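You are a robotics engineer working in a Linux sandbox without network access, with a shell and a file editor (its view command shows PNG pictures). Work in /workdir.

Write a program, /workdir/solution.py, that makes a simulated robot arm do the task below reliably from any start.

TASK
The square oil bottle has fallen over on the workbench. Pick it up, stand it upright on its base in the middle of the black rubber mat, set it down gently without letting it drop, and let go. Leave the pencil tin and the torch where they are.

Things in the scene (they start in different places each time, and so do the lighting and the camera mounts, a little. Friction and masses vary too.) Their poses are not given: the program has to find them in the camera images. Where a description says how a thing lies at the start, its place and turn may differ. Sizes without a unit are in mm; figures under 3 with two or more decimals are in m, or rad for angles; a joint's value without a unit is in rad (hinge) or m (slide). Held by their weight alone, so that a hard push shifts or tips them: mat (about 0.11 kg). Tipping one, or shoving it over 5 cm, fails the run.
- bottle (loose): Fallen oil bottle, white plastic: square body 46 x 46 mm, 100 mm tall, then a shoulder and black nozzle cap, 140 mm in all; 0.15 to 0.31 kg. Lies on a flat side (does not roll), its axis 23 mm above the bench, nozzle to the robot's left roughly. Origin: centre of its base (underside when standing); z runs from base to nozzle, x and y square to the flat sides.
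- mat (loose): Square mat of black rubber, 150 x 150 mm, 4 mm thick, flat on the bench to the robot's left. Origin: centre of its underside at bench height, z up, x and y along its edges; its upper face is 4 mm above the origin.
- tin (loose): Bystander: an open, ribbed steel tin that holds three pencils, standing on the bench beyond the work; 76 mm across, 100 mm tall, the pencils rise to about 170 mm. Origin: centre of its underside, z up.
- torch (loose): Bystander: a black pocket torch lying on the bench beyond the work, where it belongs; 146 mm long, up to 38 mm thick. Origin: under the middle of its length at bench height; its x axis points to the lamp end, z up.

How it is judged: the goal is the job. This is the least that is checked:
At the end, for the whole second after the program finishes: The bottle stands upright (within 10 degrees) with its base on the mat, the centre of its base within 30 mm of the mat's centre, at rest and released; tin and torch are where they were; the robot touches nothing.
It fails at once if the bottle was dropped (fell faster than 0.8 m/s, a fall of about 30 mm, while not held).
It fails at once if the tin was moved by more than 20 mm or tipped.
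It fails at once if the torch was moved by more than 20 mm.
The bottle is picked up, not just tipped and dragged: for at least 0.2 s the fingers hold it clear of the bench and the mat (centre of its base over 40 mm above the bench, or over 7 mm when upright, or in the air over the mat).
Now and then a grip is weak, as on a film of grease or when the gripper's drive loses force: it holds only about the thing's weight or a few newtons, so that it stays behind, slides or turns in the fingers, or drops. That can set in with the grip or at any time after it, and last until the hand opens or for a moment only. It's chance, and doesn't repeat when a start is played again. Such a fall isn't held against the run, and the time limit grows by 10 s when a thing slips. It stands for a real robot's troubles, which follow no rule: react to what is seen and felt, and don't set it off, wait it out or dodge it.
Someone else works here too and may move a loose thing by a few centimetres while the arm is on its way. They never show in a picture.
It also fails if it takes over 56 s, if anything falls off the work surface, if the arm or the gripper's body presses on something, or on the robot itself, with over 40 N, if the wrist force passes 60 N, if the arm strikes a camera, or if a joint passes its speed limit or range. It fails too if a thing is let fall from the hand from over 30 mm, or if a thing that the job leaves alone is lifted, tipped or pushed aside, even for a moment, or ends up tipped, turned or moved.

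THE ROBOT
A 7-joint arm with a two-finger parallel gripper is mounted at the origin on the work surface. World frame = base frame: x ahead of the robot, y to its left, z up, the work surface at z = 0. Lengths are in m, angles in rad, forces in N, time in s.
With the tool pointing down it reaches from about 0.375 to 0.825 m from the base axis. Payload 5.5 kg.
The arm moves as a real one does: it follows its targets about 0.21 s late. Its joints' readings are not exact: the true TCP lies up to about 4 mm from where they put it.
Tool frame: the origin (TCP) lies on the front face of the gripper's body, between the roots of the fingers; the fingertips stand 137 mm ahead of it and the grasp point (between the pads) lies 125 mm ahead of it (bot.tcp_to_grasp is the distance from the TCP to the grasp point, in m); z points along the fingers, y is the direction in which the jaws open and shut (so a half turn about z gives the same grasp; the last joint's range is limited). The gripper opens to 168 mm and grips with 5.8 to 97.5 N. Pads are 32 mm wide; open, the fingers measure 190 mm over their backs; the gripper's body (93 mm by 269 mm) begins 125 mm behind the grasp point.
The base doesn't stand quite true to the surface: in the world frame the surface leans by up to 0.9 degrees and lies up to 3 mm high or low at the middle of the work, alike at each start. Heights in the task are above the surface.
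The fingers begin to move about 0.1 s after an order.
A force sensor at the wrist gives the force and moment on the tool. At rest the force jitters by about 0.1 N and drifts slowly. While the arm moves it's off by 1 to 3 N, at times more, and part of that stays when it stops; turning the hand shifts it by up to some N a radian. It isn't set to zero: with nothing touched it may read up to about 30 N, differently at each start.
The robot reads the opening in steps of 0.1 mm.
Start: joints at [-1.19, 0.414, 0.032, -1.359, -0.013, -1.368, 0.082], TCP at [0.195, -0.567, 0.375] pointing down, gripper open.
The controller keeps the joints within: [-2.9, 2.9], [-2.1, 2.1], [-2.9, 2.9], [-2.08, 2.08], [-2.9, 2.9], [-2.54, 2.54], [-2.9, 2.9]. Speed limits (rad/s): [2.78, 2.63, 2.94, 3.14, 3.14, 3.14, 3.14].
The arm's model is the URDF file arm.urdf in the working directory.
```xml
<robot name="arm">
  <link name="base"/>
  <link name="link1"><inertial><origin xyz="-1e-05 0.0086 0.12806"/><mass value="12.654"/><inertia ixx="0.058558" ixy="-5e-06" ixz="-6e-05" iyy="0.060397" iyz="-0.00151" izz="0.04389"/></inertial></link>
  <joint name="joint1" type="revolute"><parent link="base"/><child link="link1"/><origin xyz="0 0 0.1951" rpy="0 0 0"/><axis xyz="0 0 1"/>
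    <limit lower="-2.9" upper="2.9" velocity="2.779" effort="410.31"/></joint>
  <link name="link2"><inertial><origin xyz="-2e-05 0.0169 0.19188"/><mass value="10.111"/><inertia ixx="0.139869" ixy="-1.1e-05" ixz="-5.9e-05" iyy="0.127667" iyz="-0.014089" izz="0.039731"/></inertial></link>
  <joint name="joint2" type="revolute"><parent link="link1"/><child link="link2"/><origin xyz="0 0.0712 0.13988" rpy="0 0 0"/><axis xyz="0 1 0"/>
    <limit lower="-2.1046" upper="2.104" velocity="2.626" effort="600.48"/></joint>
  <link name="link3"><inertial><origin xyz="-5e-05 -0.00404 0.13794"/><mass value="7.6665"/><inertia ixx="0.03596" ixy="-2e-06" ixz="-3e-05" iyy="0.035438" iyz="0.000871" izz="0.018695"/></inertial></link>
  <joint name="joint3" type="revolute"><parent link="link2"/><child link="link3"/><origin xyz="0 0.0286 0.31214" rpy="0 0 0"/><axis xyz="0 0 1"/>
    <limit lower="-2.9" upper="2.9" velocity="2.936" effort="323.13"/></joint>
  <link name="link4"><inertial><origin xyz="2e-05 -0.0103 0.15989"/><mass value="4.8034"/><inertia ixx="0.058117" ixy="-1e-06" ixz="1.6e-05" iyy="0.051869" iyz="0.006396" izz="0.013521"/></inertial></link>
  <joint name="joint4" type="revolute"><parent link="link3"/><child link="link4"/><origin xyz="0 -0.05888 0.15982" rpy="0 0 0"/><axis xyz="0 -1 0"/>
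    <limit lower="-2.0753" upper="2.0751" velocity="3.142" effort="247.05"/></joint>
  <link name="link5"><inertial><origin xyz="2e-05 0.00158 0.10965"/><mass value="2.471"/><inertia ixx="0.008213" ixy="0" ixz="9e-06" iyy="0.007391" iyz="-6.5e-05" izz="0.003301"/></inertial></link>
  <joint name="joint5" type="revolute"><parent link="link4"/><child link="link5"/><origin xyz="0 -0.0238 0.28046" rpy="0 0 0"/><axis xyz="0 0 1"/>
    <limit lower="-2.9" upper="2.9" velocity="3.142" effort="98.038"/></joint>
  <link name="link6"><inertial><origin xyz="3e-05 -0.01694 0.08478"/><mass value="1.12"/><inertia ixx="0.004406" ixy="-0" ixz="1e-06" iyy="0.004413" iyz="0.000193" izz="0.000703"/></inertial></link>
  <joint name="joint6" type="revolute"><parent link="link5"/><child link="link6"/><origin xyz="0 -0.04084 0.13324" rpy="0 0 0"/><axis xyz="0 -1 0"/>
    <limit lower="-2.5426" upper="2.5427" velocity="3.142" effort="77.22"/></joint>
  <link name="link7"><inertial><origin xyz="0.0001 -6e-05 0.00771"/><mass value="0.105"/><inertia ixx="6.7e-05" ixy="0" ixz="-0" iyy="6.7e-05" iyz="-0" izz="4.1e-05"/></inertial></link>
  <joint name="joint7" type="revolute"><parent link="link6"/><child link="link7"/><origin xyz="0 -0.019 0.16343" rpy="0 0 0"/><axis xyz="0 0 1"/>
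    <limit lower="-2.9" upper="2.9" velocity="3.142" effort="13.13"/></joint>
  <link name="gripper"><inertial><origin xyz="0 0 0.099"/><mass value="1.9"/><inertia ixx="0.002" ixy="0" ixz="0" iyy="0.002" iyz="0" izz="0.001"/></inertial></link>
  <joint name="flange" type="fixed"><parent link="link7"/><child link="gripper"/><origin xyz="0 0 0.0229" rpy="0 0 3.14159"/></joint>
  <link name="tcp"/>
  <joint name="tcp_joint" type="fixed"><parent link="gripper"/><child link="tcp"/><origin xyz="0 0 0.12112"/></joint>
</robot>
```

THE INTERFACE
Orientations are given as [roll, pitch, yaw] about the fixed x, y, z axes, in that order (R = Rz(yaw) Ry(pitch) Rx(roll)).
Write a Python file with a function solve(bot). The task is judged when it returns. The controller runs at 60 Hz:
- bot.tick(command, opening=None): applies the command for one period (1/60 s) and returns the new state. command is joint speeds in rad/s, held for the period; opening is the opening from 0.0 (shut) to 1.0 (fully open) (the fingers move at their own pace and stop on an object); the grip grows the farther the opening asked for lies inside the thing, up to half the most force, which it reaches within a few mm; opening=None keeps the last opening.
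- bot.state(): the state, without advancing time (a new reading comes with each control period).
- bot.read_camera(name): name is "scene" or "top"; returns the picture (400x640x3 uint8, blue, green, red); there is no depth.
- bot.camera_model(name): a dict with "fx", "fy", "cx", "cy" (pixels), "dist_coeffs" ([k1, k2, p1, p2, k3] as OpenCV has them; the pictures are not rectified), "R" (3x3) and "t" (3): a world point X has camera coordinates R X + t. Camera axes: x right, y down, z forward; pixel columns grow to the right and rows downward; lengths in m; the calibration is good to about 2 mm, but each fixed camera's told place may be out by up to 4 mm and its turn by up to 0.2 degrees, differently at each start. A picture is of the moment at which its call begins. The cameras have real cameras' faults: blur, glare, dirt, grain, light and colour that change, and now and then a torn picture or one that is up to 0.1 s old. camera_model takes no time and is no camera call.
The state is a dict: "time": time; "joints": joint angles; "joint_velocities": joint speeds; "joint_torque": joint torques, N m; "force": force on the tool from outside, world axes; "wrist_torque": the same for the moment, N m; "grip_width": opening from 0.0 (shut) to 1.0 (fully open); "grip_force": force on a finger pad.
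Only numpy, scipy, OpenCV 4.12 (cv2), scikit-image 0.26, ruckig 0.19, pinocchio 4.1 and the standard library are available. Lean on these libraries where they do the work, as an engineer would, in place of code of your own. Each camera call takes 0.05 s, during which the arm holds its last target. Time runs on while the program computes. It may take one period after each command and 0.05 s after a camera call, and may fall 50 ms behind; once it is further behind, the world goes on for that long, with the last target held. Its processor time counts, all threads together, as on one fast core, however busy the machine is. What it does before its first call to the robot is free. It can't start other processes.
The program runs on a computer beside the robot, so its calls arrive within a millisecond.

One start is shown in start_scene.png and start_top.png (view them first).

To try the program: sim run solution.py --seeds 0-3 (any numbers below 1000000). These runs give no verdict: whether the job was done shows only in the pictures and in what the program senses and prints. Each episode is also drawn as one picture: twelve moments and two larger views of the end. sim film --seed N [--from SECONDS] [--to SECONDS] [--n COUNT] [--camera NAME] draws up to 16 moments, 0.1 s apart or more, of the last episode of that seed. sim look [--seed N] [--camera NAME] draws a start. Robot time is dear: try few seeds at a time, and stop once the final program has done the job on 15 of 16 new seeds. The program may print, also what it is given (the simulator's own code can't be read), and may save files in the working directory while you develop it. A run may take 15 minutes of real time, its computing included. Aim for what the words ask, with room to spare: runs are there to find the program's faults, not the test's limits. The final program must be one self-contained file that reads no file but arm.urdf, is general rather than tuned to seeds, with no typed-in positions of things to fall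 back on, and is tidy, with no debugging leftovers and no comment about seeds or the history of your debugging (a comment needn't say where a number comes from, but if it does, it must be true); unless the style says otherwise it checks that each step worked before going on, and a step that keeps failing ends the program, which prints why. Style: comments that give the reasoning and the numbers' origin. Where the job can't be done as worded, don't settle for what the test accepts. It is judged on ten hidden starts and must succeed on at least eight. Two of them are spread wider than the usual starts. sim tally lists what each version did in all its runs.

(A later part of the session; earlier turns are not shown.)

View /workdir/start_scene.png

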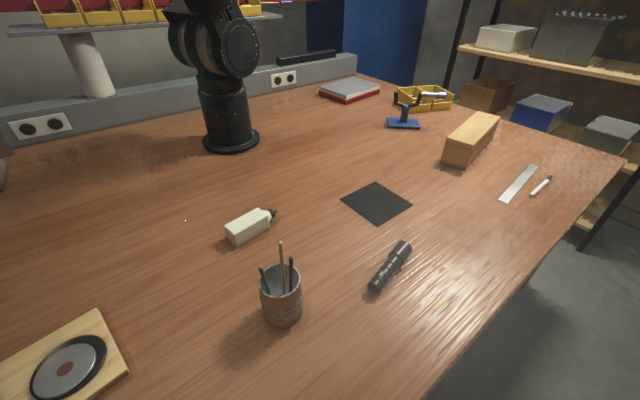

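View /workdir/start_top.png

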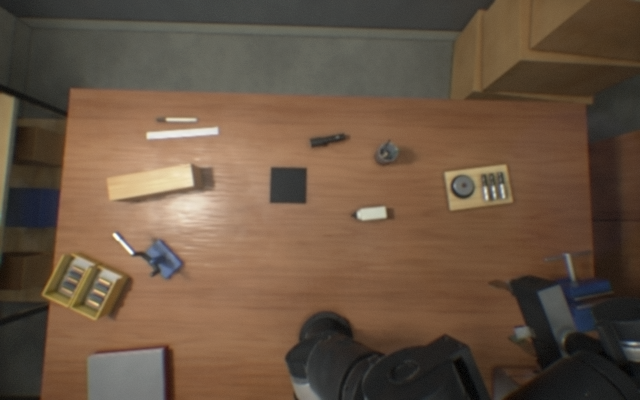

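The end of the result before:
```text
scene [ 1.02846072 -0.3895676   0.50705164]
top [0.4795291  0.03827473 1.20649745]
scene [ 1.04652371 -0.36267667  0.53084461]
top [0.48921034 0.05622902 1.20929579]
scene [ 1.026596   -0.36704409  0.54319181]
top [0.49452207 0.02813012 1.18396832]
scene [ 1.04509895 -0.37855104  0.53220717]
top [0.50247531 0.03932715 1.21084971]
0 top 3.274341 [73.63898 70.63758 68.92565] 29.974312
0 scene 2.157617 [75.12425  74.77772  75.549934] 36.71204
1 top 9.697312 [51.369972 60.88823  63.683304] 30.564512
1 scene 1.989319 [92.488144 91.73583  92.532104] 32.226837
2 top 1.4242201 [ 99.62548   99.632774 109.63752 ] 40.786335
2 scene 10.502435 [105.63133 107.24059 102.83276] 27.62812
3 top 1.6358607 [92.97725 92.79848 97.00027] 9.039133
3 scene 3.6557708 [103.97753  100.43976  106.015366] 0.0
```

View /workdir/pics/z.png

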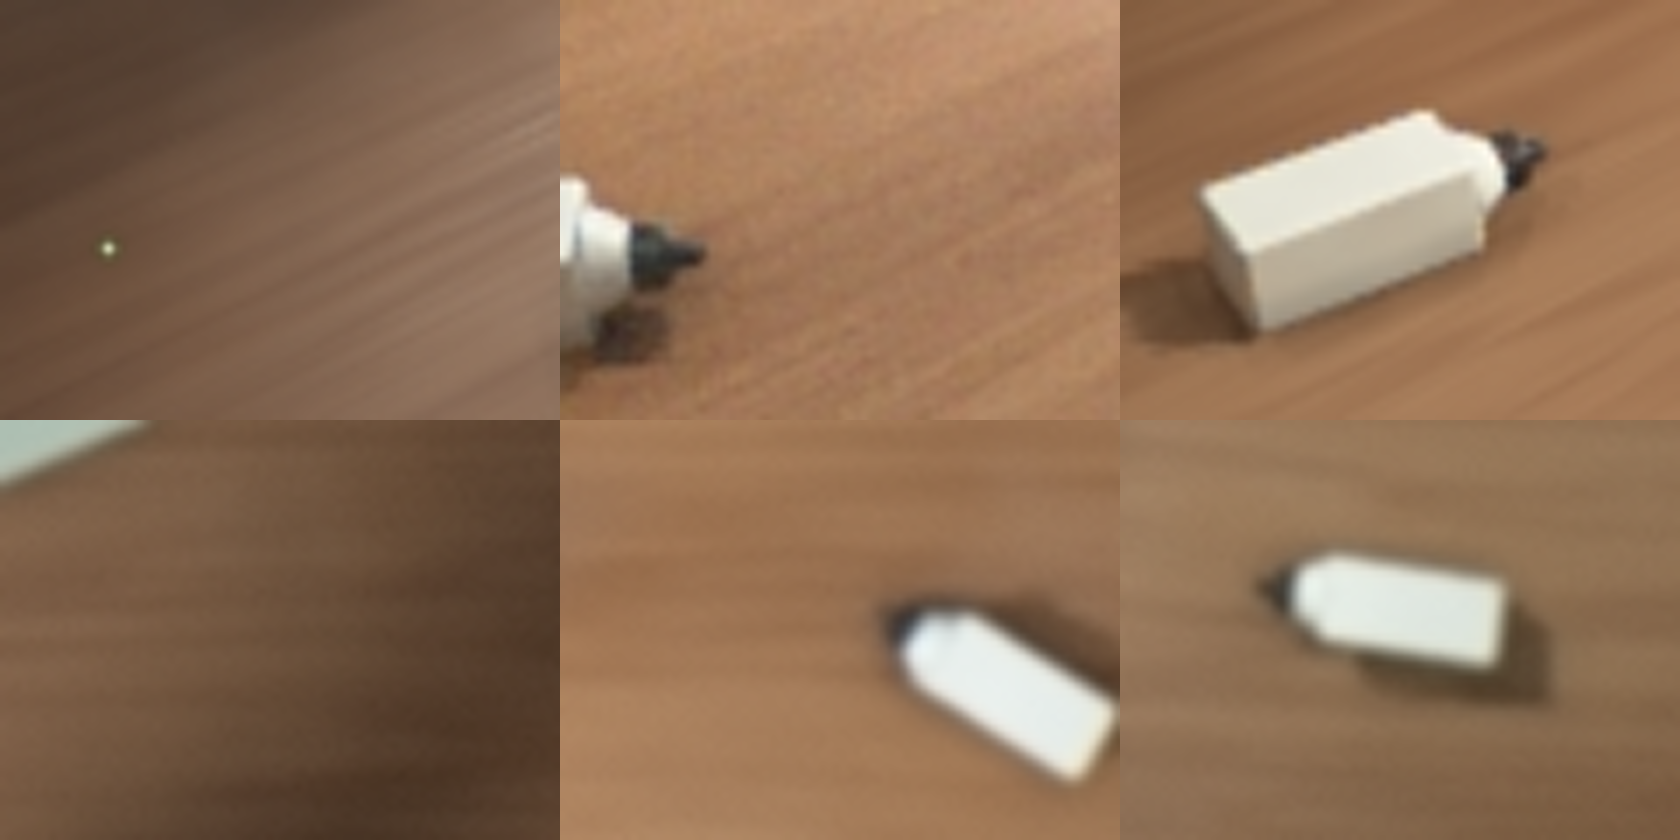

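```bash
cd /workdir; cat > dev/reg.py <<'E'
import cv2,numpy as np,pickle,glob
from scipy.optimize import least_squares
from scipy.spatial.transform import Rotation as Ro
D=[pickle.load(open(f,'rb')) for f in sorted(glob.glob('data/g_*'))]
ref=D[3]; true={1:D[0],2:D[1],0:D[2],3:D[3]}
def hp(im):
    g=np.log(cv2.cvtColor(np.float32(im),cv2.COLOR_BGR2GRAY)+8)
    return np.clip(cv2.GaussianBlur(g,(0,0),1.2)-cv2.GaussianBlur(g,(0,0),6),-.2,.2)
out={}
for n in('top','scene'):
    c=ref['cam'][n];K=np.array([[c['fx'],0,c['cx']],[0,c['fy'],c['cy']],[0,0,1]]);C=-c['R'].T@c['t']
    A=hp(np.mean(ref['img'][n],0))
    P=cv2.goodFeaturesToTrack(A,300,0.05,12)[:,0].astype(int)
    P=P[(P[:,0]>14)&(P[:,0]<626)&(P[:,1]>14)&(P[:,1]<386)]
    d=np.c_[P,np.ones(len(P))]@np.linalg.inv(K).T@c['R']
    X=C+d*((0.015-C[2])/d[:,2])[:,None]
    ok=(d[:,2]<0)&(X[:,0]<1.03)&(X[:,0]>-.32)&(abs(X[:,1])<1.1)&~((X[:,0]>.3)&(X[:,0]<.92)&(abs(X[:,1]-.03)<.4))
    if n=='top': ok&=~((P[:,0]>270)&(P[:,1]>245))
    else: ok&=~((P[:,0]<280)&(P[:,1]<125))
    P,X=P[ok],X[ok]
    for s in range(80):
        B=cv2.copyMakeBorder(hp(cv2.imread(f'looks/{n}_{s}.png')),60,60,60,60,cv2.BORDER_CONSTANT)
        Q=[];w=[]
        for x,y in P:
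            r=cv2.matchTemplate(B[y+60-50:y+60+51,x+60-50:x+60+51],A[y-14:y+15,x-14:x+15],cv2.TM_CCOEFF_NORMED)
            _,m,_,l=cv2.minMaxLoc(r);Q.append((x+l[0]-36,y+l[1]-36));w.append(m)
        Q=np.float64(Q);g=np.array(w)>.55
        H,inl=cv2.findHomography(np.float64(P[g]),Q[g],cv2.RANSAC,2.5);i=np.where(g)[0][inl[:,0]>0]
        def f(v):
            R=Ro.from_rotvec(v[:3]).as_matrix()@c['R'];p=(X[i]-C-v[3:])@R.T@K.T
            return np.r_[(p[:,:2]/p[:,2:]-Q[i]).ravel(),v[3:]/.02]
        r=least_squares(f,np.zeros(6),loss='soft_l1');v=r.x
        R=Ro.from_rotvec(v[:3]).as_matrix()@c['R'];m=dict(c,R=R,t=-R@(C+v[3:]))
        out.setdefault(s,{})[n]=m
        if s in true:
            t=true[s]['cam'][n];x=np.array([.55,0,0]);a=K@(R@x+m['t']);b=K@(t['R']@x+t['t']);print(n,s,len(i),a[:2]/a[2]-b[:2]/b[2]);out[s][n]=t
        elif len(i)<12: print('few',n,s,len(i))
pickle.dump(out,open('data/cams.pkl','wb'))
E
python dev/reg.py
python - <<'E'
import cv2,numpy as np
T=[cv2.imread(f'/workdir/looks/top_{s}.png')[70:290,200:480] for s in range(24,80)]
T=[cv2.resize(t,None,fx=.8,fy=.8,interpolation=cv2.INTER_AREA) for t in T]
cv2.imwrite('/workdir/pics/m_top.png',np.vstack([np.hstack(T[i:i+8]) for i in range(0,56,8)]))
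E
```

View /workdir/pics/m_top.png

```text
top 0 29 [-0.88823255 -0.30156063]
top 1 28 [-1.60605121  1.40867996]
top 2 45 [-0.82764964 -0.91950591]
top 3 53 [0.00000000e+00 5.68434189e-14]
scene 0 26 [-0.34916681 -2.4661458 ]
scene 1 17 [-0.51712741  0.22626823]
scene 2 31 [ 0.28354079 -0.92770883]
scene 3 36 [ 0.00000000e+00 -8.52651283e-14]
```

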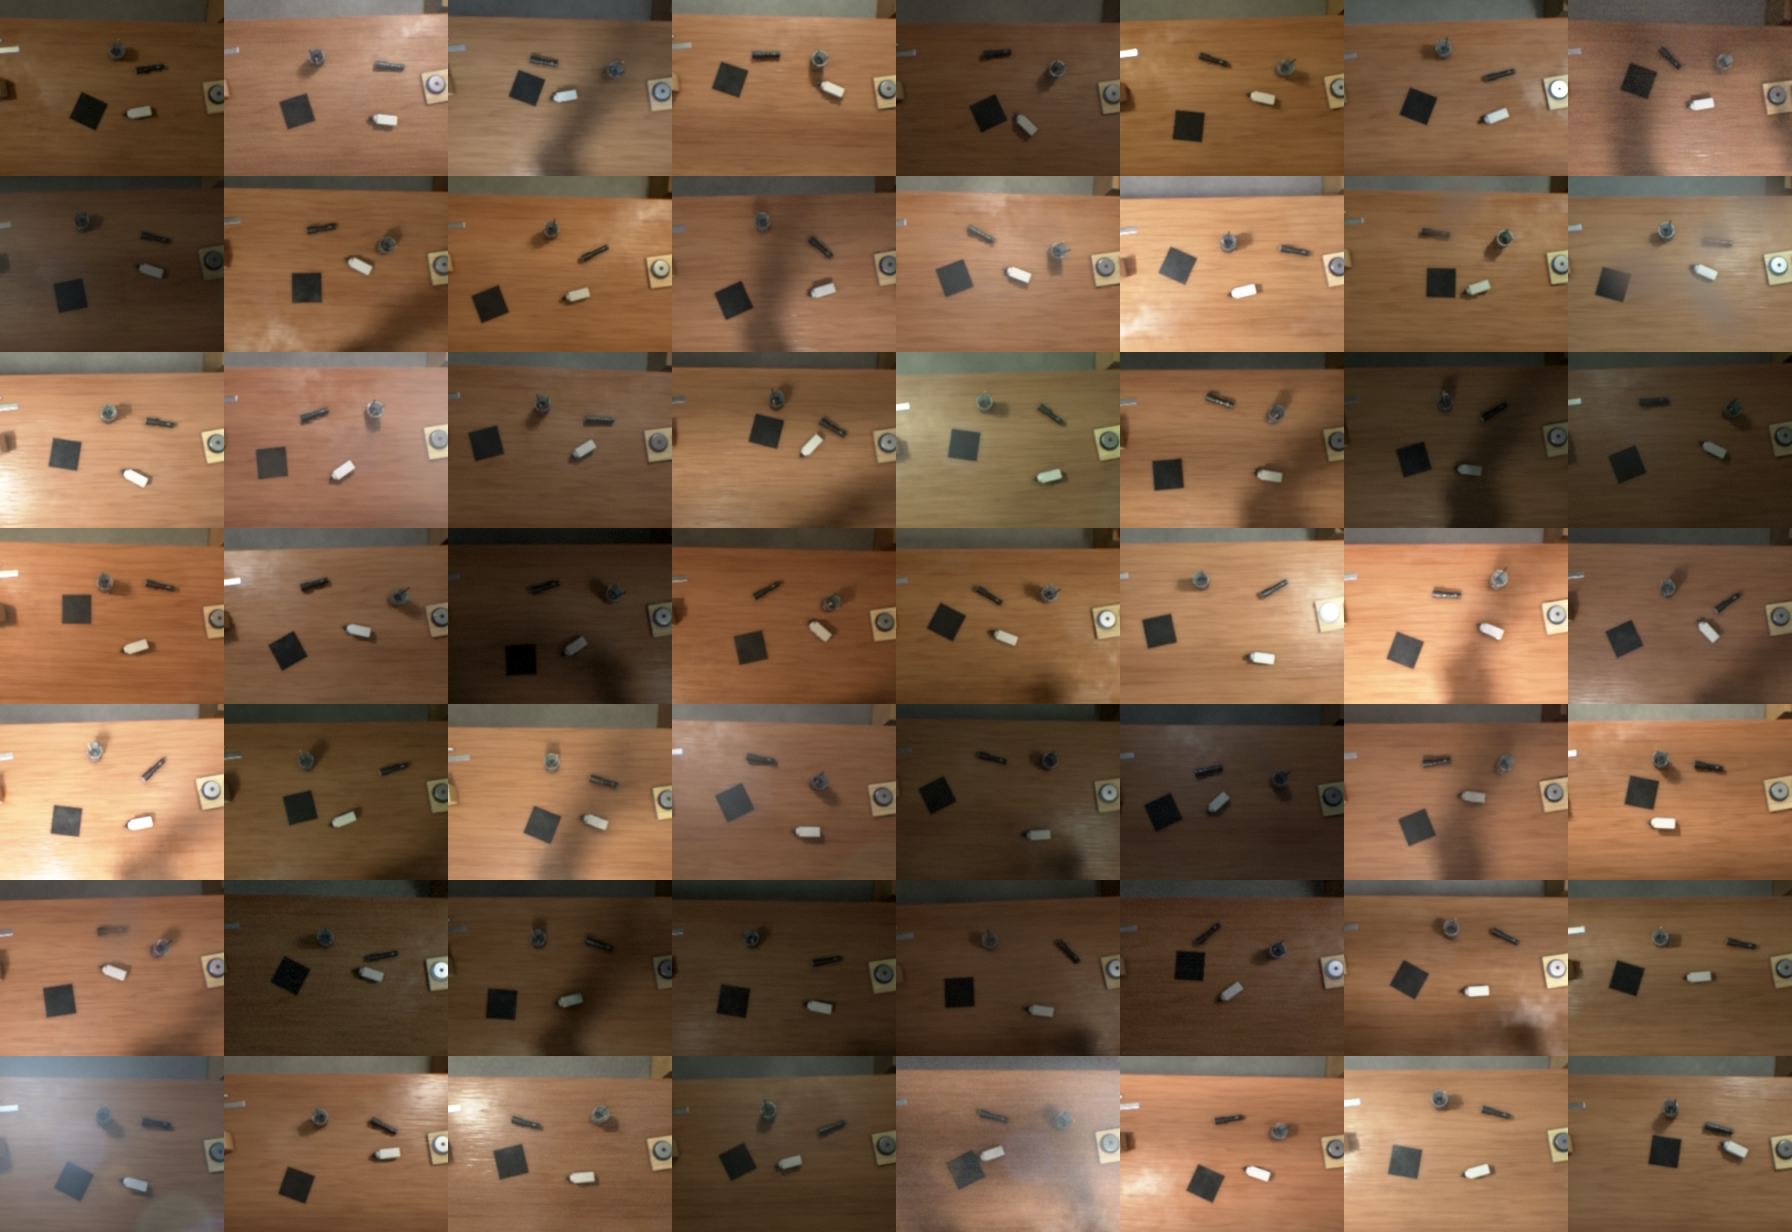

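```bash
cd /workdir; cat > dev/p0_head.py <<'E'
"""Stand the fallen oil bottle upright in the middle of the mat.

The jaws take the bottle by two flat sides, with the hand leaning towards the
nozzle. A quarter turn about the jaw axis then stands the bottle up and leaves
the hand leaning the other way, still well clear of the bench. The bottle is
lowered until the wrist feels the mat, and only then let go.

All poses come from fitting the things' outlines to both cameras. The fit is
repeated before the grasp (things may get moved), over the mat and on the mat
(the bottle may have slipped in the fingers), and after the release. When a
check fails, the job starts again from wherever the bottle then is.

Units are m, rad, N and s. Sizes are from the task sheet unless said otherwise.
"""
from dataclasses import dataclass
from itertools import product

import cv2
import numpy as np
import pinocchio as pin
from scipy.interpolate import CubicSpline
from scipy.ndimage import maximum_filter

cv2.setNumThreads(1)  # All threads' time is charged, so more of them gain nothing.


class StepFailed(Exception):
    """A step did not have the effect it should have had."""


# ---------------------------------------------------------------- geometry

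def frame(position=(0, 0, 0), roll=0.0, pitch=0.0, yaw=0.0):
    pose = np.eye(4)
    pose[:3, :3] = pin.rpy.rpyToMatrix(float(roll), float(pitch), float(yaw))
    pose[:3, 3] = position
    return pose


def transform(pose, points):
    return np.asarray(points) @ pose[:3, :3].T + pose[:3, 3]


def wrap(angle):
    return (angle + np.pi) % (2 * np.pi) - np.pi


def box(low, high):
    return np.array(list(product(*zip(low, high))))


def rings(*levels):
    """Points of a body of revolution about z, given as (radius, z) pairs."""
    turn = np.linspace(0, 2 * np.pi, 16, endpoint=False)
    return np.array([(r * np.cos(a), r * np.sin(a), z) for r, z in levels for a in turn])


E
cat > dev/p1_vision.py <<'E'
# ------------------------------------------------------------------ things

# Weights on log(blue, green, red). The bench is orange, so each of these sets
# one kind of surface off from it, while a shadow, which dims all channels
# alike, counts only half or less.
SHADES = {"white": (1.0, 0.0, -0.5), "black": (0.5, 0.0, -1.0), "grey": (0.85, 0.0, -1.0)}


@dataclass
class Shape:
    """A thing in one resting attitude, as the cameras see it."""
    parts: list        # (shade, vertices) of convex parts, the main one first
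    rest: np.ndarray   # its pose when its middle stands over the world's origin
    width: float       # its narrower extent on the bench
    period: float      # the yaw after which it looks the same again


HALF_WIDTH = 0.023
MAT_TOP = 0.004
# The sheet gives the body and the full length; shoulder and cap are judged from pictures.
BOTTLE_PARTS = [
    ("white", np.vstack([box((-HALF_WIDTH, -HALF_WIDTH, 0), (HALF_WIDTH, HALF_WIDTH, 0.1)),
                         rings((0.014, 0.116))])),
    ("black", rings((0.011, 0.117), (0.010, 0.127), (0.003, 0.140))),
]
LYING = Shape(BOTTLE_PARTS, frame((-0.055, 0, HALF_WIDTH), pitch=np.pi / 2), 0.046, 2 * np.pi)
STANDING = Shape(BOTTLE_PARTS, frame((0, 0, MAT_TOP)), 0.046, np.pi / 2)
MAT = Shape([("black", box((-0.075, -0.075, 0), (0.075, 0.075, MAT_TOP)))], frame(), 0.15, np.pi / 2)
# The tin's wall mirrors the bench, so its grey mouth is a part of its own.
TIN = Shape([("grey", rings((0.038, 0.1))), ("grey", rings((0.038, 0), (0.038, 0.1)))],
            frame(), 0.076, 0.1)
TORCH = Shape([("black", rings((0.016, -0.073), (0.016, 0.073)))],
              frame((0, 0, 0.017), pitch=np.pi / 2), 0.032, np.pi)


# ------------------------------------------------------------------ vision

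# The part of the bench that is searched: what the arm reaches in front of it.
SEARCH_X, SEARCH_Y = (0.22, 0.95), (-0.42, 0.48)
EDGE_SCALE = 0.2    # A step in shade of this size counts half; wood grain is far below it.
CAMERA_SLOP = 1.5   # px; 4 mm and 0.2 degrees of mounting error seen from about 1 m


class View:
    """One camera's present picture, and which of it is hidden."""

    def __init__(self, model, pictures):
        self.matrix = np.array([[model["fx"], 0, model["cx"]], [0, model["fy"], model["cy"]], [0, 0, 1]])
        self.projection = self.matrix @ np.column_stack([model["R"], model["t"]])
        # The median of three drops a torn or stale picture and some of the grain.
        a, b, c = pictures
        picture = np.maximum(np.minimum(a, b), np.minimum(np.maximum(a, b), c))
        picture = cv2.undistort(picture, self.matrix, np.asarray(model["dist_coeffs"], float))
        # The offset keeps the grain of near-black pixels from blowing up in the logarithm.
        logs = cv2.log(cv2.GaussianBlur(picture.astype(np.float32), (0, 0), 0.7) + 10)
        self.shades = {name: logs @ np.float32(weights) for name, weights in SHADES.items()}
        self.clear = np.ones(picture.shape[:2], np.float32)

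    def project(self, points):
        rays = points @ self.projection[:, :3].T + self.projection[:, 3]
        return rays[..., :2] / np.maximum(rays[..., 2:], 0.05)

    def hide(self, solids):
        """Mark what the convex solids cover as unknown."""
        for vertices in solids:
            cv2.fillConvexPoly(self.clear, cv2.convexHull(np.int32(self.project(vertices))), 0.0)

    @staticmethod
    def sample(image, pixels):
        return cv2.remap(image, np.float32(pixels), None, cv2.INTER_LINEAR)

    def outline(self, vertices):
        """World points 3 px apart along a convex part's outline, and their outward image normals."""
        pixels = self.project(vertices)
        order = cv2.convexHull(np.float32(pixels), returnPoints=False)[:, 0]
        order = np.append(order, order[0])
        sides = np.diff(pixels[order], axis=0)
        lengths = np.linalg.norm(sides, axis=1) + 1e-9
        run = np.append(0, np.cumsum(lengths))
        marks = np.arange(1.0, run[-1], 3.0)
        side = np.searchsorted(run, marks) - 1
        share = ((marks - run[side]) / lengths[side])[:, None]
        points = (1 - share) * vertices[order[side]] + share * vertices[order[side + 1]]
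        return points, sides[side, ::-1] * (1, -1) / lengths[side, None]

    def contrast(self, shade, pixels, normals, reach):
        """How much more of the shade lies inside the edge than outside, from -1 to 1."""
        image = self.shades[shade]
        step = self.sample(image, pixels - reach * normals) - self.sample(image, pixels + reach * normals)
        return step / (np.abs(step) + EDGE_SCALE) * self.sample(self.clear, pixels)


@dataclass
class Fit:
    pose: np.ndarray
    score: float     # mean contrast along the whole outline, hidden stretches counting nil
    visible: float   # the share of the outline that is not hidden


def outlines(views, parts, pose):
    for (index, view), (shade, vertices) in product(enumerate(views), parts):
        yield (index, view, shade, *view.outline(transform(pose, vertices)))


def moved(pose, plane, u, v, angle):
    """The pose shifted in the x-y plane of the frame `plane` and turned about its z axis."""
    return plane @ frame((u, v, 0), yaw=angle) @ np.linalg.inv(plane) @ pose


def search(views, parts, pose, plane, radius, angles):
    """The best score and pose on a grid of shifts and turns in a plane."""
    steps = np.arange(-radius, radius + 1e-6, 0.006)
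    grid = np.array(list(product(steps, steps)))
    shifts = (grid @ plane[:3, :2].T)[:, None]
    best = (-np.inf, pose)
    for angle in angles:
        found = [view.contrast(shade, view.project(points + shifts), normals, 2.2)
                 for _, view, shade, points, normals in outlines(views, parts, moved(pose, plane, 0, 0, angle))]
        scores = np.hstack(found).mean(axis=1)
        if scores.max() > best[0]:
            best = (scores.max(), moved(pose, plane, *grid[scores.argmax()], angle))
    return best


def refine(views, parts, pose, plane):
    """Pull the outline on to the nearest edges by robust least squares.

    Each camera also gets a small image shift of its own. Otherwise the two
    cameras' mounting errors would be paid for with a false turn.
    """
    offsets = np.linspace(-3, 3, 13)
    slop = np.zeros((len(views), 2))
    # The weak prior (20 mm, 0.3 rad a step) only holds what the outline leaves open.
    prior = np.diag(1 / np.r_[0.02, 0.02, 0.3, np.full(slop.size, CAMERA_SLOP)] ** 2)
    for _ in range(5):
        normal, right = prior.copy(), -prior @ np.r_[0, 0, 0, slop.ravel()]
        total = count = visible = 0
        for index, view, shade, points, normals in outlines(views, parts, pose):
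            pixels = view.project(points)
            across = pixels + slop[index] + offsets[:, None, None] * normals
            profile = view.contrast(shade, across, normals, 1.0)
            total += profile[len(offsets) // 2].sum()
            visible += view.sample(view.clear, pixels[None]).sum()
            count += len(points)
            strength = profile.max(axis=0).clip(1e-6)
            peak = (profile / strength - 0.7).clip(1e-6)
            miss = offsets @ peak / peak.sum(axis=0)
            motions = plane[:3, 0], plane[:3, 1], np.cross(plane[:3, 2], points - plane[:3, 3])
            rows = np.zeros((len(points), len(right)))
            for column, motion in enumerate(motions):
                rows[:, column] = np.sum((view.project(points + 1e-4 * motion) - pixels) * normals, axis=1) / 1e-4
            rows[:, 3 + 2 * index:5 + 2 * index] = normals
            weighted = rows.T * strength ** 2 / (1 + miss ** 2)
            normal += weighted @ rows
            right += weighted @ miss
        step = np.linalg.solve(normal, right)
        pose = moved(pose, plane, *step[:3])
        slop += step[3:].reshape(slop.shape)
    return Fit(pose, total / count, visible / count)


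def blobs(views, shape):
    """Places on the bench where either camera sees a patch of the shape's shade and size."""
    cell = 0.005
    shade, vertices = shape.parts[0]
    height = transform(shape.rest, vertices)[:, 2].mean()
    grid = np.stack(np.meshgrid(np.arange(*SEARCH_X, cell), np.arange(*SEARCH_Y, cell), [height]), -1)[:, :, 0]
    sigma = 0.35 * shape.width / cell
    for view in views:
        pixels = view.project(grid)
        image, clear = view.sample(view.shades[shade], pixels), view.sample(view.clear, pixels)
        inner, outer = (cv2.GaussianBlur(image * clear, (0, 0), s) / (cv2.GaussianBlur(clear, (0, 0), s) + 1e-3)
                        for s in (sigma, 2 * sigma))
        response = (inner - outer) * clear
        peaks = response == maximum_filter(response, 13)
        yield from grid[peaks][np.argsort(-response[peaks])[:4], :2]


def fit_on_bench(views, shape, starts, radius, angles):
    """The best fit of a shape within a radius and some turns of any of the start poses."""
    def level(pose):
        return frame((pose @ np.linalg.inv(shape.rest))[:3, 3])

    rough = sorted((search(views, shape.parts, pose, level(pose), radius, angles) for pose in starts),
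                   key=lambda found: -found[0])
    return max((refine(views, shape.parts, pose, level(pose)) for _, pose in rough[:2]), key=lambda fit: fit.score)


def find(views, shape):
    """Look for a shape all over the bench."""
    places = []
    for place in blobs(views, shape):
        if all(np.linalg.norm(place - other) > 0.02 for other in places):
            places.append(place)
    starts = [frame((*place, 0)) @ shape.rest for place in places]
    return fit_on_bench(views, shape, starts, 0.024, np.arange(0, shape.period, np.pi / 12))


def follow(views, shape, pose):
    """Look for a shape within a few centimetres of where it was."""
    angles = [a for a in np.arange(-3, 4) * np.pi / 15 if abs(a) < shape.period / 2]
    return fit_on_bench(views, shape, [pose], 0.066, angles)


E
cat > dev/tv.py <<'E'
import pickle,time,sys
exec(open('dev/p0_head.py').read()+open('dev/p1_vision.py').read())
cams=pickle.load(open('data/cams.pkl','rb'));tiles={'top':[],'scene':[]};res={}
for s in range(80):
    im={n:cv2.imread(f'looks/{n}_{s}.png') for n in('top','scene')}
    t=time.process_time()
    V=[View(cams[s][n],[im[n]]*3) for n in im]
    F={k:find(V,sh) for k,sh in dict(b=LYING,m=MAT,tin=TIN,to=TORCH,st=STANDING).items()}
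    res[s]={k:f.pose for k,f in F.items()}
    print(s,'%.2fs'%(time.process_time()-t),' '.join('%s %.2f (%.3f %.3f)'%(k,f.score,*f.pose[:2,3]) for k,f in F.items()),'yaw %.0f'%np.degrees(np.arctan2(*F['b'].pose[1::-1,2])))
    for v,n in zip(V,im):
        o=cv2.resize(im[n],None,fx=2,fy=2)
        for k,sh,c in(('b',LYING,(255,0,0)),('m',MAT,(0,255,0)),('tin',TIN,(0,255,255)),('to',TORCH,(255,0,255))):
            for _,ve in sh.parts: cv2.polylines(o,[cv2.convexHull(np.int32(v.project(transform(F[k].pose,ve))*2+1))],True,c,1)
        tiles[n].append(o[170:540,430:900] if n=='top' else o[240:780,300:980])
pickle.dump(res,open('data/poses.pkl','wb'))
for n in tiles:
  for p in range(2):
    T=[cv2.resize(t,(250,200),interpolation=cv2.INTER_AREA) for t in tiles[n][p*40:p*40+40]]
    cv2.imwrite(f'pics/v_{n}{p}.png',np.vstack([np.hstack(T[i:i+8]) for i in range(0,40,8)]))
E
OMP_NUM_THREADS=1 python dev/tv.py
```

```text
0 0.28s b 0.60 (0.384 -0.298) m 0.48 (0.614 0.278) tin 0.35 (0.805 0.017) to 0.36 (0.777 -0.174) st 0.22 (0.408 -0.264) yaw 57
1 0.26s b 0.35 (0.555 -0.170) m 0.58 (0.637 0.305) tin 0.36 (0.775 -0.294) to 0.33 (0.775 0.047) st 0.17 (0.769 -0.291) yaw 112
2 0.27s b 0.61 (0.461 -0.206) m 0.54 (0.623 0.187) tin 0.30 (0.776 0.081) to 0.54 (0.689 -0.269) st 0.25 (0.468 -0.178) yaw 85
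3 0.27s b 0.60 (0.439 -0.149) m 0.59 (0.547 0.163) tin 0.35 (0.790 0.092) to 0.48 (0.753 -0.305) st 0.24 (0.448 -0.122) yaw 81
4 0.26s b 0.48 (0.607 -0.077) m 0.58 (0.470 0.185) tin 0.36 (0.755 -0.218) to 0.52 (0.758 0.076) st 0.19 (0.609 0.007) yaw 86
5 0.27s b 0.55 (0.550 -0.189) m 0.57 (0.392 0.231) tin 0.24 (0.758 0.126) to 0.41 (0.677 -0.221) st 0.20 (0.551 -0.142) yaw 90
6 0.28s b 0.40 (0.507 -0.284) m 0.52 (0.602 0.280) tin 0.29 (0.731 0.128) to 0.43 (0.741 -0.282) st 0.16 (0.726 0.146) yaw 62
7 0.29s b 0.63 (0.432 -0.206) m 0.58 (0.412 0.132) tin 0.35 (0.747 -0.264) to 0.51 (0.764 0.071) st 0.24 (0.445 -0.182) yaw 70
8 0.28s b 0.57 (0.461 -0.077) m 0.53 (0.612 0.131) tin 0.32 (0.766 0.050) to 0.41 (0.700 -0.299) st 0.29 (0.763 0.047) yaw 109
9 0.26s b 0.44 (0.634 -0.069) m 0.53 (0.583 0.354) tin 0.27 (0.753 0.092) to 0.48 (0.735 -0.290) st 0.28 (0.579 -0.027) yaw 142
10 0.28s b 0.44 (0.469 -0.135) m 0.58 (0.659 0.164) tin 0.39 (0.704 -0.249) to 0.52 (0.816 0.083) st 0.19 (0.479 -0.109) yaw 68
11 0.27s b 0.43 (0.585 -0.252) m 0.52 (0.501 0.218) tin 0.31 (0.727 -0.252) to 0.47 (0.767 0.049) st 0.18 (0.618 -0.180) yaw 64
12 0.26s b 0.54 (0.560 -0.010) m 0.55 (0.567 0.255) tin 0.41 (0.735 -0.208) to 0.52 (0.790 -0.003) st 0.25 (0.554 0.012) yaw 105
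13 0.28s b 0.52 (0.504 -0.061) m 0.55 (0.507 0.309) tin 0.38 (0.718 -0.213) to 0.42 (0.734 0.004) st 0.23 (0.498 -0.037) yaw 108
14 0.28s b 0.57 (0.530 -0.097) m 0.58 (0.540 0.249) tin 0.41 (0.692 -0.216) to 0.52 (0.756 0.104) st 0.28 (0.518 -0.076) yaw 126
15 0.27s b 0.59 (0.483 -0.034) m 0.59 (0.664 0.230) tin 0.38 (0.721 -0.205) to 0.57 (0.809 0.085) st 0.18 (0.507 0.045) yaw 73
16 0.28s b 0.45 (0.616 -0.236) m 0.58 (0.535 0.060) tin 0.35 (0.733 -0.238) to 0.52 (0.774 0.037) st 0.18 (0.619 -0.197) yaw 84
17 0.29s b 0.54 (0.444 -0.235) m 0.55 (0.504 0.288) tin 0.37 (0.777 -0.306) to 0.37 (0.764 0.073) st 0.21 (0.451 -0.208) yaw 82
18 0.28s b 0.43 (0.418 -0.119) m 0.57 (0.479 0.313) tin 0.31 (0.739 -0.291) to 0.52 (0.790 0.098) st 0.20 (0.745 -0.310) yaw 82
19 0.28s b 0.61 (0.379 -0.216) m 0.59 (0.513 0.294) tin 0.38 (0.722 -0.184) to 0.53 (0.791 0.065) st 0.21 (0.420 -0.143) yaw 63
20 0.29s b 0.57 (0.490 -0.169) m 0.58 (0.582 0.179) tin 0.36 (0.744 0.001) to 0.44 (0.728 -0.236) st 0.19 (0.511 -0.087) yaw 76
21 0.27s b 0.55 (0.508 -0.127) m 0.57 (0.439 0.199) tin 0.38 (0.775 0.043) to 0.43 (0.777 -0.237) st 0.23 (0.519 -0.103) yaw 68
22 0.29s b 0.63 (0.425 -0.293) m 0.58 (0.542 0.299) tin 0.41 (0.716 -0.246) to 0.53 (0.806 0.033) st 0.23 (0.457 -0.214) yaw 71
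23 0.28s b 0.62 (0.401 -0.122) m 0.59 (0.638 0.187) tin 0.39 (0.757 -0.229) to 0.52 (0.785 0.071) st 0.20 (0.430 -0.041) yaw 72
24 0.31s b 0.59 (0.530 -0.205) m 0.59 (0.519 0.105) tin 0.41 (0.818 -0.028) to 0.53 (0.744 -0.198) st 0.23 (0.527 -0.178) yaw 101
25 0.29s b 0.43 (0.439 -0.336) m 0.55 (0.504 0.165) tin 0.38 (0.766 0.052) to 0.32 (0.719 -0.329) st 0.20 (0.445 -0.306) yaw 82
26 0.27s b 0.51 (0.603 -0.106) m 0.61 (0.628 0.150) tin 0.30 (0.718 -0.280) to 0.52 (0.768 0.067) st 0.22 (0.597 -0.080) yaw 102
27 0.27s b 0.61 (0.589 -0.314) m 0.58 (0.654 0.258) tin 0.44 (0.753 -0.188) to 0.54 (0.785 0.072) st 0.18 (0.753 -0.191) yaw 66
28 0.27s b 0.60 (0.423 -0.151) m 0.61 (0.516 0.085) tin 0.43 (0.735 -0.250) to 0.56 (0.830 0.038) st 0.22 (0.483 -0.094) yaw 46
29 0.30s b 0.55 (0.567 -0.222) m 0.55 (0.449 0.203) tin 0.41 (0.718 -0.271) to 0.45 (0.782 0.070) st 0.22 (0.721 -0.260) yaw 76
30 0.29s b 0.56 (0.513 -0.281) m 0.61 (0.557 0.160) tin 0.44 (0.831 0.025) to 0.47 (0.707 -0.261) st 0.25 (0.840 0.031) yaw 109
31 0.30s b 0.48 (0.574 -0.219) m 0.59 (0.681 0.166) tin 0.32 (0.773 -0.263) to 0.42 (0.808 0.010) st 0.20 (0.569 -0.180) yaw 99
32 0.28s b 0.60 (0.554 -0.283) m 0.58 (0.460 0.175) tin 0.31 (0.820 0.104) to 0.43 (0.743 -0.244) st 0.20 (0.566 -0.256) yaw 71
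33 0.28s b 0.55 (0.585 -0.196) m 0.58 (0.495 0.118) tin 0.39 (0.707 -0.262) to 0.51 (0.795 0.048) st 0.20 (0.595 -0.167) yaw 64
34 0.27s b 0.61 (0.495 -0.176) m 0.57 (0.424 0.323) tin 0.42 (0.797 0.017) to 0.49 (0.691 -0.200) st 0.21 (0.476 -0.101) yaw 106
35 0.30s b 0.38 (0.518 -0.272) m 0.59 (0.460 0.228) tin 0.41 (0.838 0.073) to 0.45 (0.718 -0.211) st 0.19 (0.833 0.070) yaw 106
36 0.28s b 0.60 (0.553 -0.156) m 0.58 (0.552 0.219) tin 0.40 (0.686 -0.286) to 0.49 (0.776 0.088) st 0.24 (0.564 -0.134) yaw 69
37 0.27s b 0.47 (0.517 -0.125) m 0.54 (0.642 0.257) tin 0.34 (0.742 0.001) to 0.35 (0.704 -0.337) st 0.19 (0.512 -0.096) yaw 102
38 0.27s b 0.52 (0.514 -0.180) m 0.60 (0.515 0.061) tin 0.38 (0.733 -0.240) to 0.46 (0.772 0.088) st 0.19 (0.489 -0.106) yaw 110
39 0.29s b 0.51 (0.567 -0.220) m 0.54 (0.533 0.303) tin 0.43 (0.790 0.028) to 0.32 (0.745 -0.253) st 0.25 (0.798 0.036) yaw 66
40 0.28s b 0.57 (0.426 -0.182) m 0.57 (0.575 0.222) tin 0.29 (0.770 -0.006) to 0.48 (0.728 -0.263) st 0.21 (0.443 -0.156) yaw 62
41 0.27s b 0.56 (0.497 -0.114) m 0.57 (0.503 0.285) tin 0.39 (0.752 -0.215) to 0.55 (0.746 0.072) st 0.22 (0.457 -0.055) yaw 126
42 0.27s b 0.58 (0.603 -0.211) m 0.58 (0.592 0.327) tin 0.40 (0.782 0.049) to 0.42 (0.726 -0.253) st 0.27 (0.591 -0.190) yaw 124
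43 0.30s b 0.32 (0.647 -0.206) m 0.46 (0.676 0.059) tin 0.31 (0.816 0.009) to 0.38 (0.692 -0.271) st 0.19 (0.594 -0.161) yaw 138
44 0.28s b 0.52 (0.461 -0.291) m 0.56 (0.620 0.189) tin 0.37 (0.818 0.071) to 0.32 (0.766 -0.256) st 0.21 (0.458 -0.257) yaw 102
45 0.29s b 0.49 (0.441 -0.259) m 0.58 (0.458 0.299) tin 0.33 (0.749 -0.227) to 0.38 (0.824 0.030) st 0.25 (0.447 -0.232) yaw 80
46 0.29s b 0.39 (0.455 -0.154) m 0.60 (0.516 0.189) tin 0.36 (0.795 0.024) to 0.47 (0.753 -0.222) st 0.15 (0.806 0.031) yaw 83
47 0.27s b 0.57 (0.536 -0.248) m 0.59 (0.501 0.239) tin 0.40 (0.748 -0.281) to 0.50 (0.816 0.087) st 0.20 (0.549 -0.223) yaw 62
48 0.28s b 0.58 (0.484 -0.198) m 0.50 (0.651 0.154) tin 0.30 (0.775 0.013) to 0.37 (0.782 -0.242) st 0.23 (0.467 -0.130) yaw 108
49 0.30s b 0.61 (0.544 -0.190) m 0.60 (0.466 0.222) tin 0.39 (0.713 -0.325) to 0.53 (0.803 0.083) st 0.25 (0.552 -0.166) yaw 76
50 0.29s b 0.58 (0.508 -0.155) m 0.63 (0.411 0.159) tin 0.38 (0.729 -0.282) to 0.52 (0.778 0.041) st 0.21 (0.471 -0.096) yaw 124
51 0.28s b 0.45 (0.530 -0.250) m 0.51 (0.480 0.141) tin 0.31 (0.704 -0.250) to 0.51 (0.775 0.075) st 0.19 (0.548 -0.227) yaw 49
52 0.29s b 0.59 (0.513 -0.083) m 0.59 (0.616 0.269) tin 0.45 (0.744 -0.240) to 0.56 (0.748 0.046) st 0.25 (0.523 -0.060) yaw 67
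53 0.28s b 0.60 (0.388 -0.252) m 0.59 (0.547 0.315) tin 0.41 (0.784 0.093) to 0.44 (0.751 -0.277) st 0.23 (0.791 0.092) yaw 81
54 0.28s b 0.49 (0.519 -0.262) m 0.57 (0.449 0.226) tin 0.41 (0.794 -0.240) to 0.49 (0.730 0.015) st 0.21 (0.532 -0.233) yaw 66
55 0.29s b 0.46 (0.499 -0.214) m 0.55 (0.499 0.254) tin 0.35 (0.751 0.035) to 0.45 (0.691 -0.273) st 0.14 (0.557 -0.154) yaw 43
56 0.30s b 0.33 (0.471 -0.234) m 0.45 (0.486 0.195) tin 0.30 (0.823 0.040) to 0.32 (0.735 -0.257) st 0.14 (0.467 -0.200) yaw 100
57 0.30s b 0.45 (0.514 -0.110) m 0.58 (0.555 0.163) tin 0.37 (0.779 0.119) to 0.47 (0.743 -0.313) st 0.20 (0.504 -0.078) yaw 111
58 0.30s b 0.45 (0.486 -0.246) m 0.59 (0.484 0.075) tin 0.42 (0.791 0.028) to 0.35 (0.707 -0.239) st 0.18 (0.495 -0.217) yaw 70
59 0.29s b 0.60 (0.437 -0.226) m 0.55 (0.577 0.194) tin 0.42 (0.679 -0.215) to 0.43 (0.797 0.054) st 0.24 (0.441 -0.198) yaw 90
60 0.29s b 0.56 (0.405 -0.250) m 0.57 (0.597 0.328) tin 0.41 (0.769 -0.232) to 0.51 (0.794 0.045) st 0.18 (0.767 -0.239) yaw 93
61 0.29s b 0.49 (0.628 -0.015) m 0.58 (0.539 0.307) tin 0.37 (0.696 -0.266) to 0.49 (0.750 0.079) st 0.26 (0.577 0.037) yaw 133
62 0.29s b 0.36 (0.597 -0.186) m 0.58 (0.452 0.161) tin 0.32 (0.762 -0.282) to 0.50 (0.787 0.058) st 0.16 (0.598 -0.154) yaw 82
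63 0.28s b 0.54 (0.467 -0.025) m 0.54 (0.627 0.143) tin 0.32 (0.777 0.044) to 0.55 (0.752 -0.197) st 0.21 (0.783 0.050) yaw 86
64 0.27s b 0.36 (0.592 -0.096) m 0.56 (0.479 0.232) tin 0.36 (0.717 -0.264) to 0.27 (0.821 -0.013) st 0.14 (0.598 -0.065) yaw 67
65 0.29s b 0.54 (0.579 -0.258) m 0.58 (0.581 0.197) tin 0.44 (0.760 0.024) to 0.38 (0.693 -0.272) st 0.23 (0.763 0.022) yaw 73
66 0.29s b 0.60 (0.479 -0.115) m 0.59 (0.447 0.282) tin 0.40 (0.765 0.098) to 0.42 (0.745 -0.210) st 0.25 (0.476 -0.091) yaw 104
67 0.27s b 0.55 (0.439 -0.278) m 0.57 (0.478 0.204) tin 0.32 (0.780 0.109) to 0.45 (0.684 -0.259) st 0.22 (0.447 -0.249) yaw 79
68 0.28s b 0.54 (0.416 -0.225) m 0.58 (0.527 0.234) tin 0.37 (0.771 0.068) to 0.48 (0.712 -0.320) st 0.22 (0.775 0.074) yaw 80
69 0.27s b 0.58 (0.539 -0.067) m 0.60 (0.636 0.194) tin 0.44 (0.705 -0.239) to 0.58 (0.801 0.096) st 0.29 (0.527 -0.048) yaw 127
70 0.28s b 0.54 (0.507 -0.194) m 0.57 (0.561 0.205) tin 0.41 (0.806 0.001) to 0.32 (0.794 -0.277) st 0.19 (0.503 -0.113) yaw 93
71 0.25s b 0.53 (0.586 -0.169) m 0.59 (0.579 0.253) tin 0.37 (0.771 0.074) to 0.39 (0.747 -0.314) st 0.21 (0.584 -0.142) yaw 95
72 0.28s b 0.55 (0.439 -0.189) m 0.53 (0.461 0.169) tin 0.35 (0.781 0.025) to 0.37 (0.762 -0.224) st 0.21 (0.449 -0.164) yaw 75
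73 0.28s b 0.52 (0.578 -0.327) m 0.55 (0.413 0.189) tin 0.35 (0.745 0.069) to 0.43 (0.714 -0.254) st 0.19 (0.570 -0.248) yaw 96
74 0.29s b 0.58 (0.486 -0.204) m 0.57 (0.559 0.205) tin 0.39 (0.784 -0.228) to 0.53 (0.755 0.129) st 0.24 (0.487 -0.177) yaw 95
75 0.27s b 0.36 (0.560 -0.111) m 0.47 (0.557 0.214) tin 0.32 (0.800 0.050) to 0.34 (0.723 -0.280) st 0.17 (0.553 -0.083) yaw 104
76 0.28s b 0.46 (0.589 -0.010) m 0.50 (0.490 0.175) tin 0.35 (0.724 -0.293) to 0.49 (0.756 0.035) st 0.26 (0.563 0.060) yaw 110
77 0.29s b 0.60 (0.471 -0.204) m 0.59 (0.431 0.114) tin 0.39 (0.694 -0.239) to 0.53 (0.764 0.007) st 0.26 (0.481 -0.179) yaw 72
78 0.28s b 0.55 (0.482 -0.173) m 0.57 (0.522 0.241) tin 0.34 (0.816 0.067) to 0.35 (0.773 -0.218) st 0.21 (0.481 -0.146) yaw 104
79 0.29s b 0.62 (0.589 -0.346) m 0.61 (0.595 0.056) tin 0.35 (0.800 0.029) to 0.43 (0.719 -0.201) st 0.22 (0.800 0.034) yaw 65
```

View /workdir/pics/v_top0.png

View /workdir/pics/v_scene1.png

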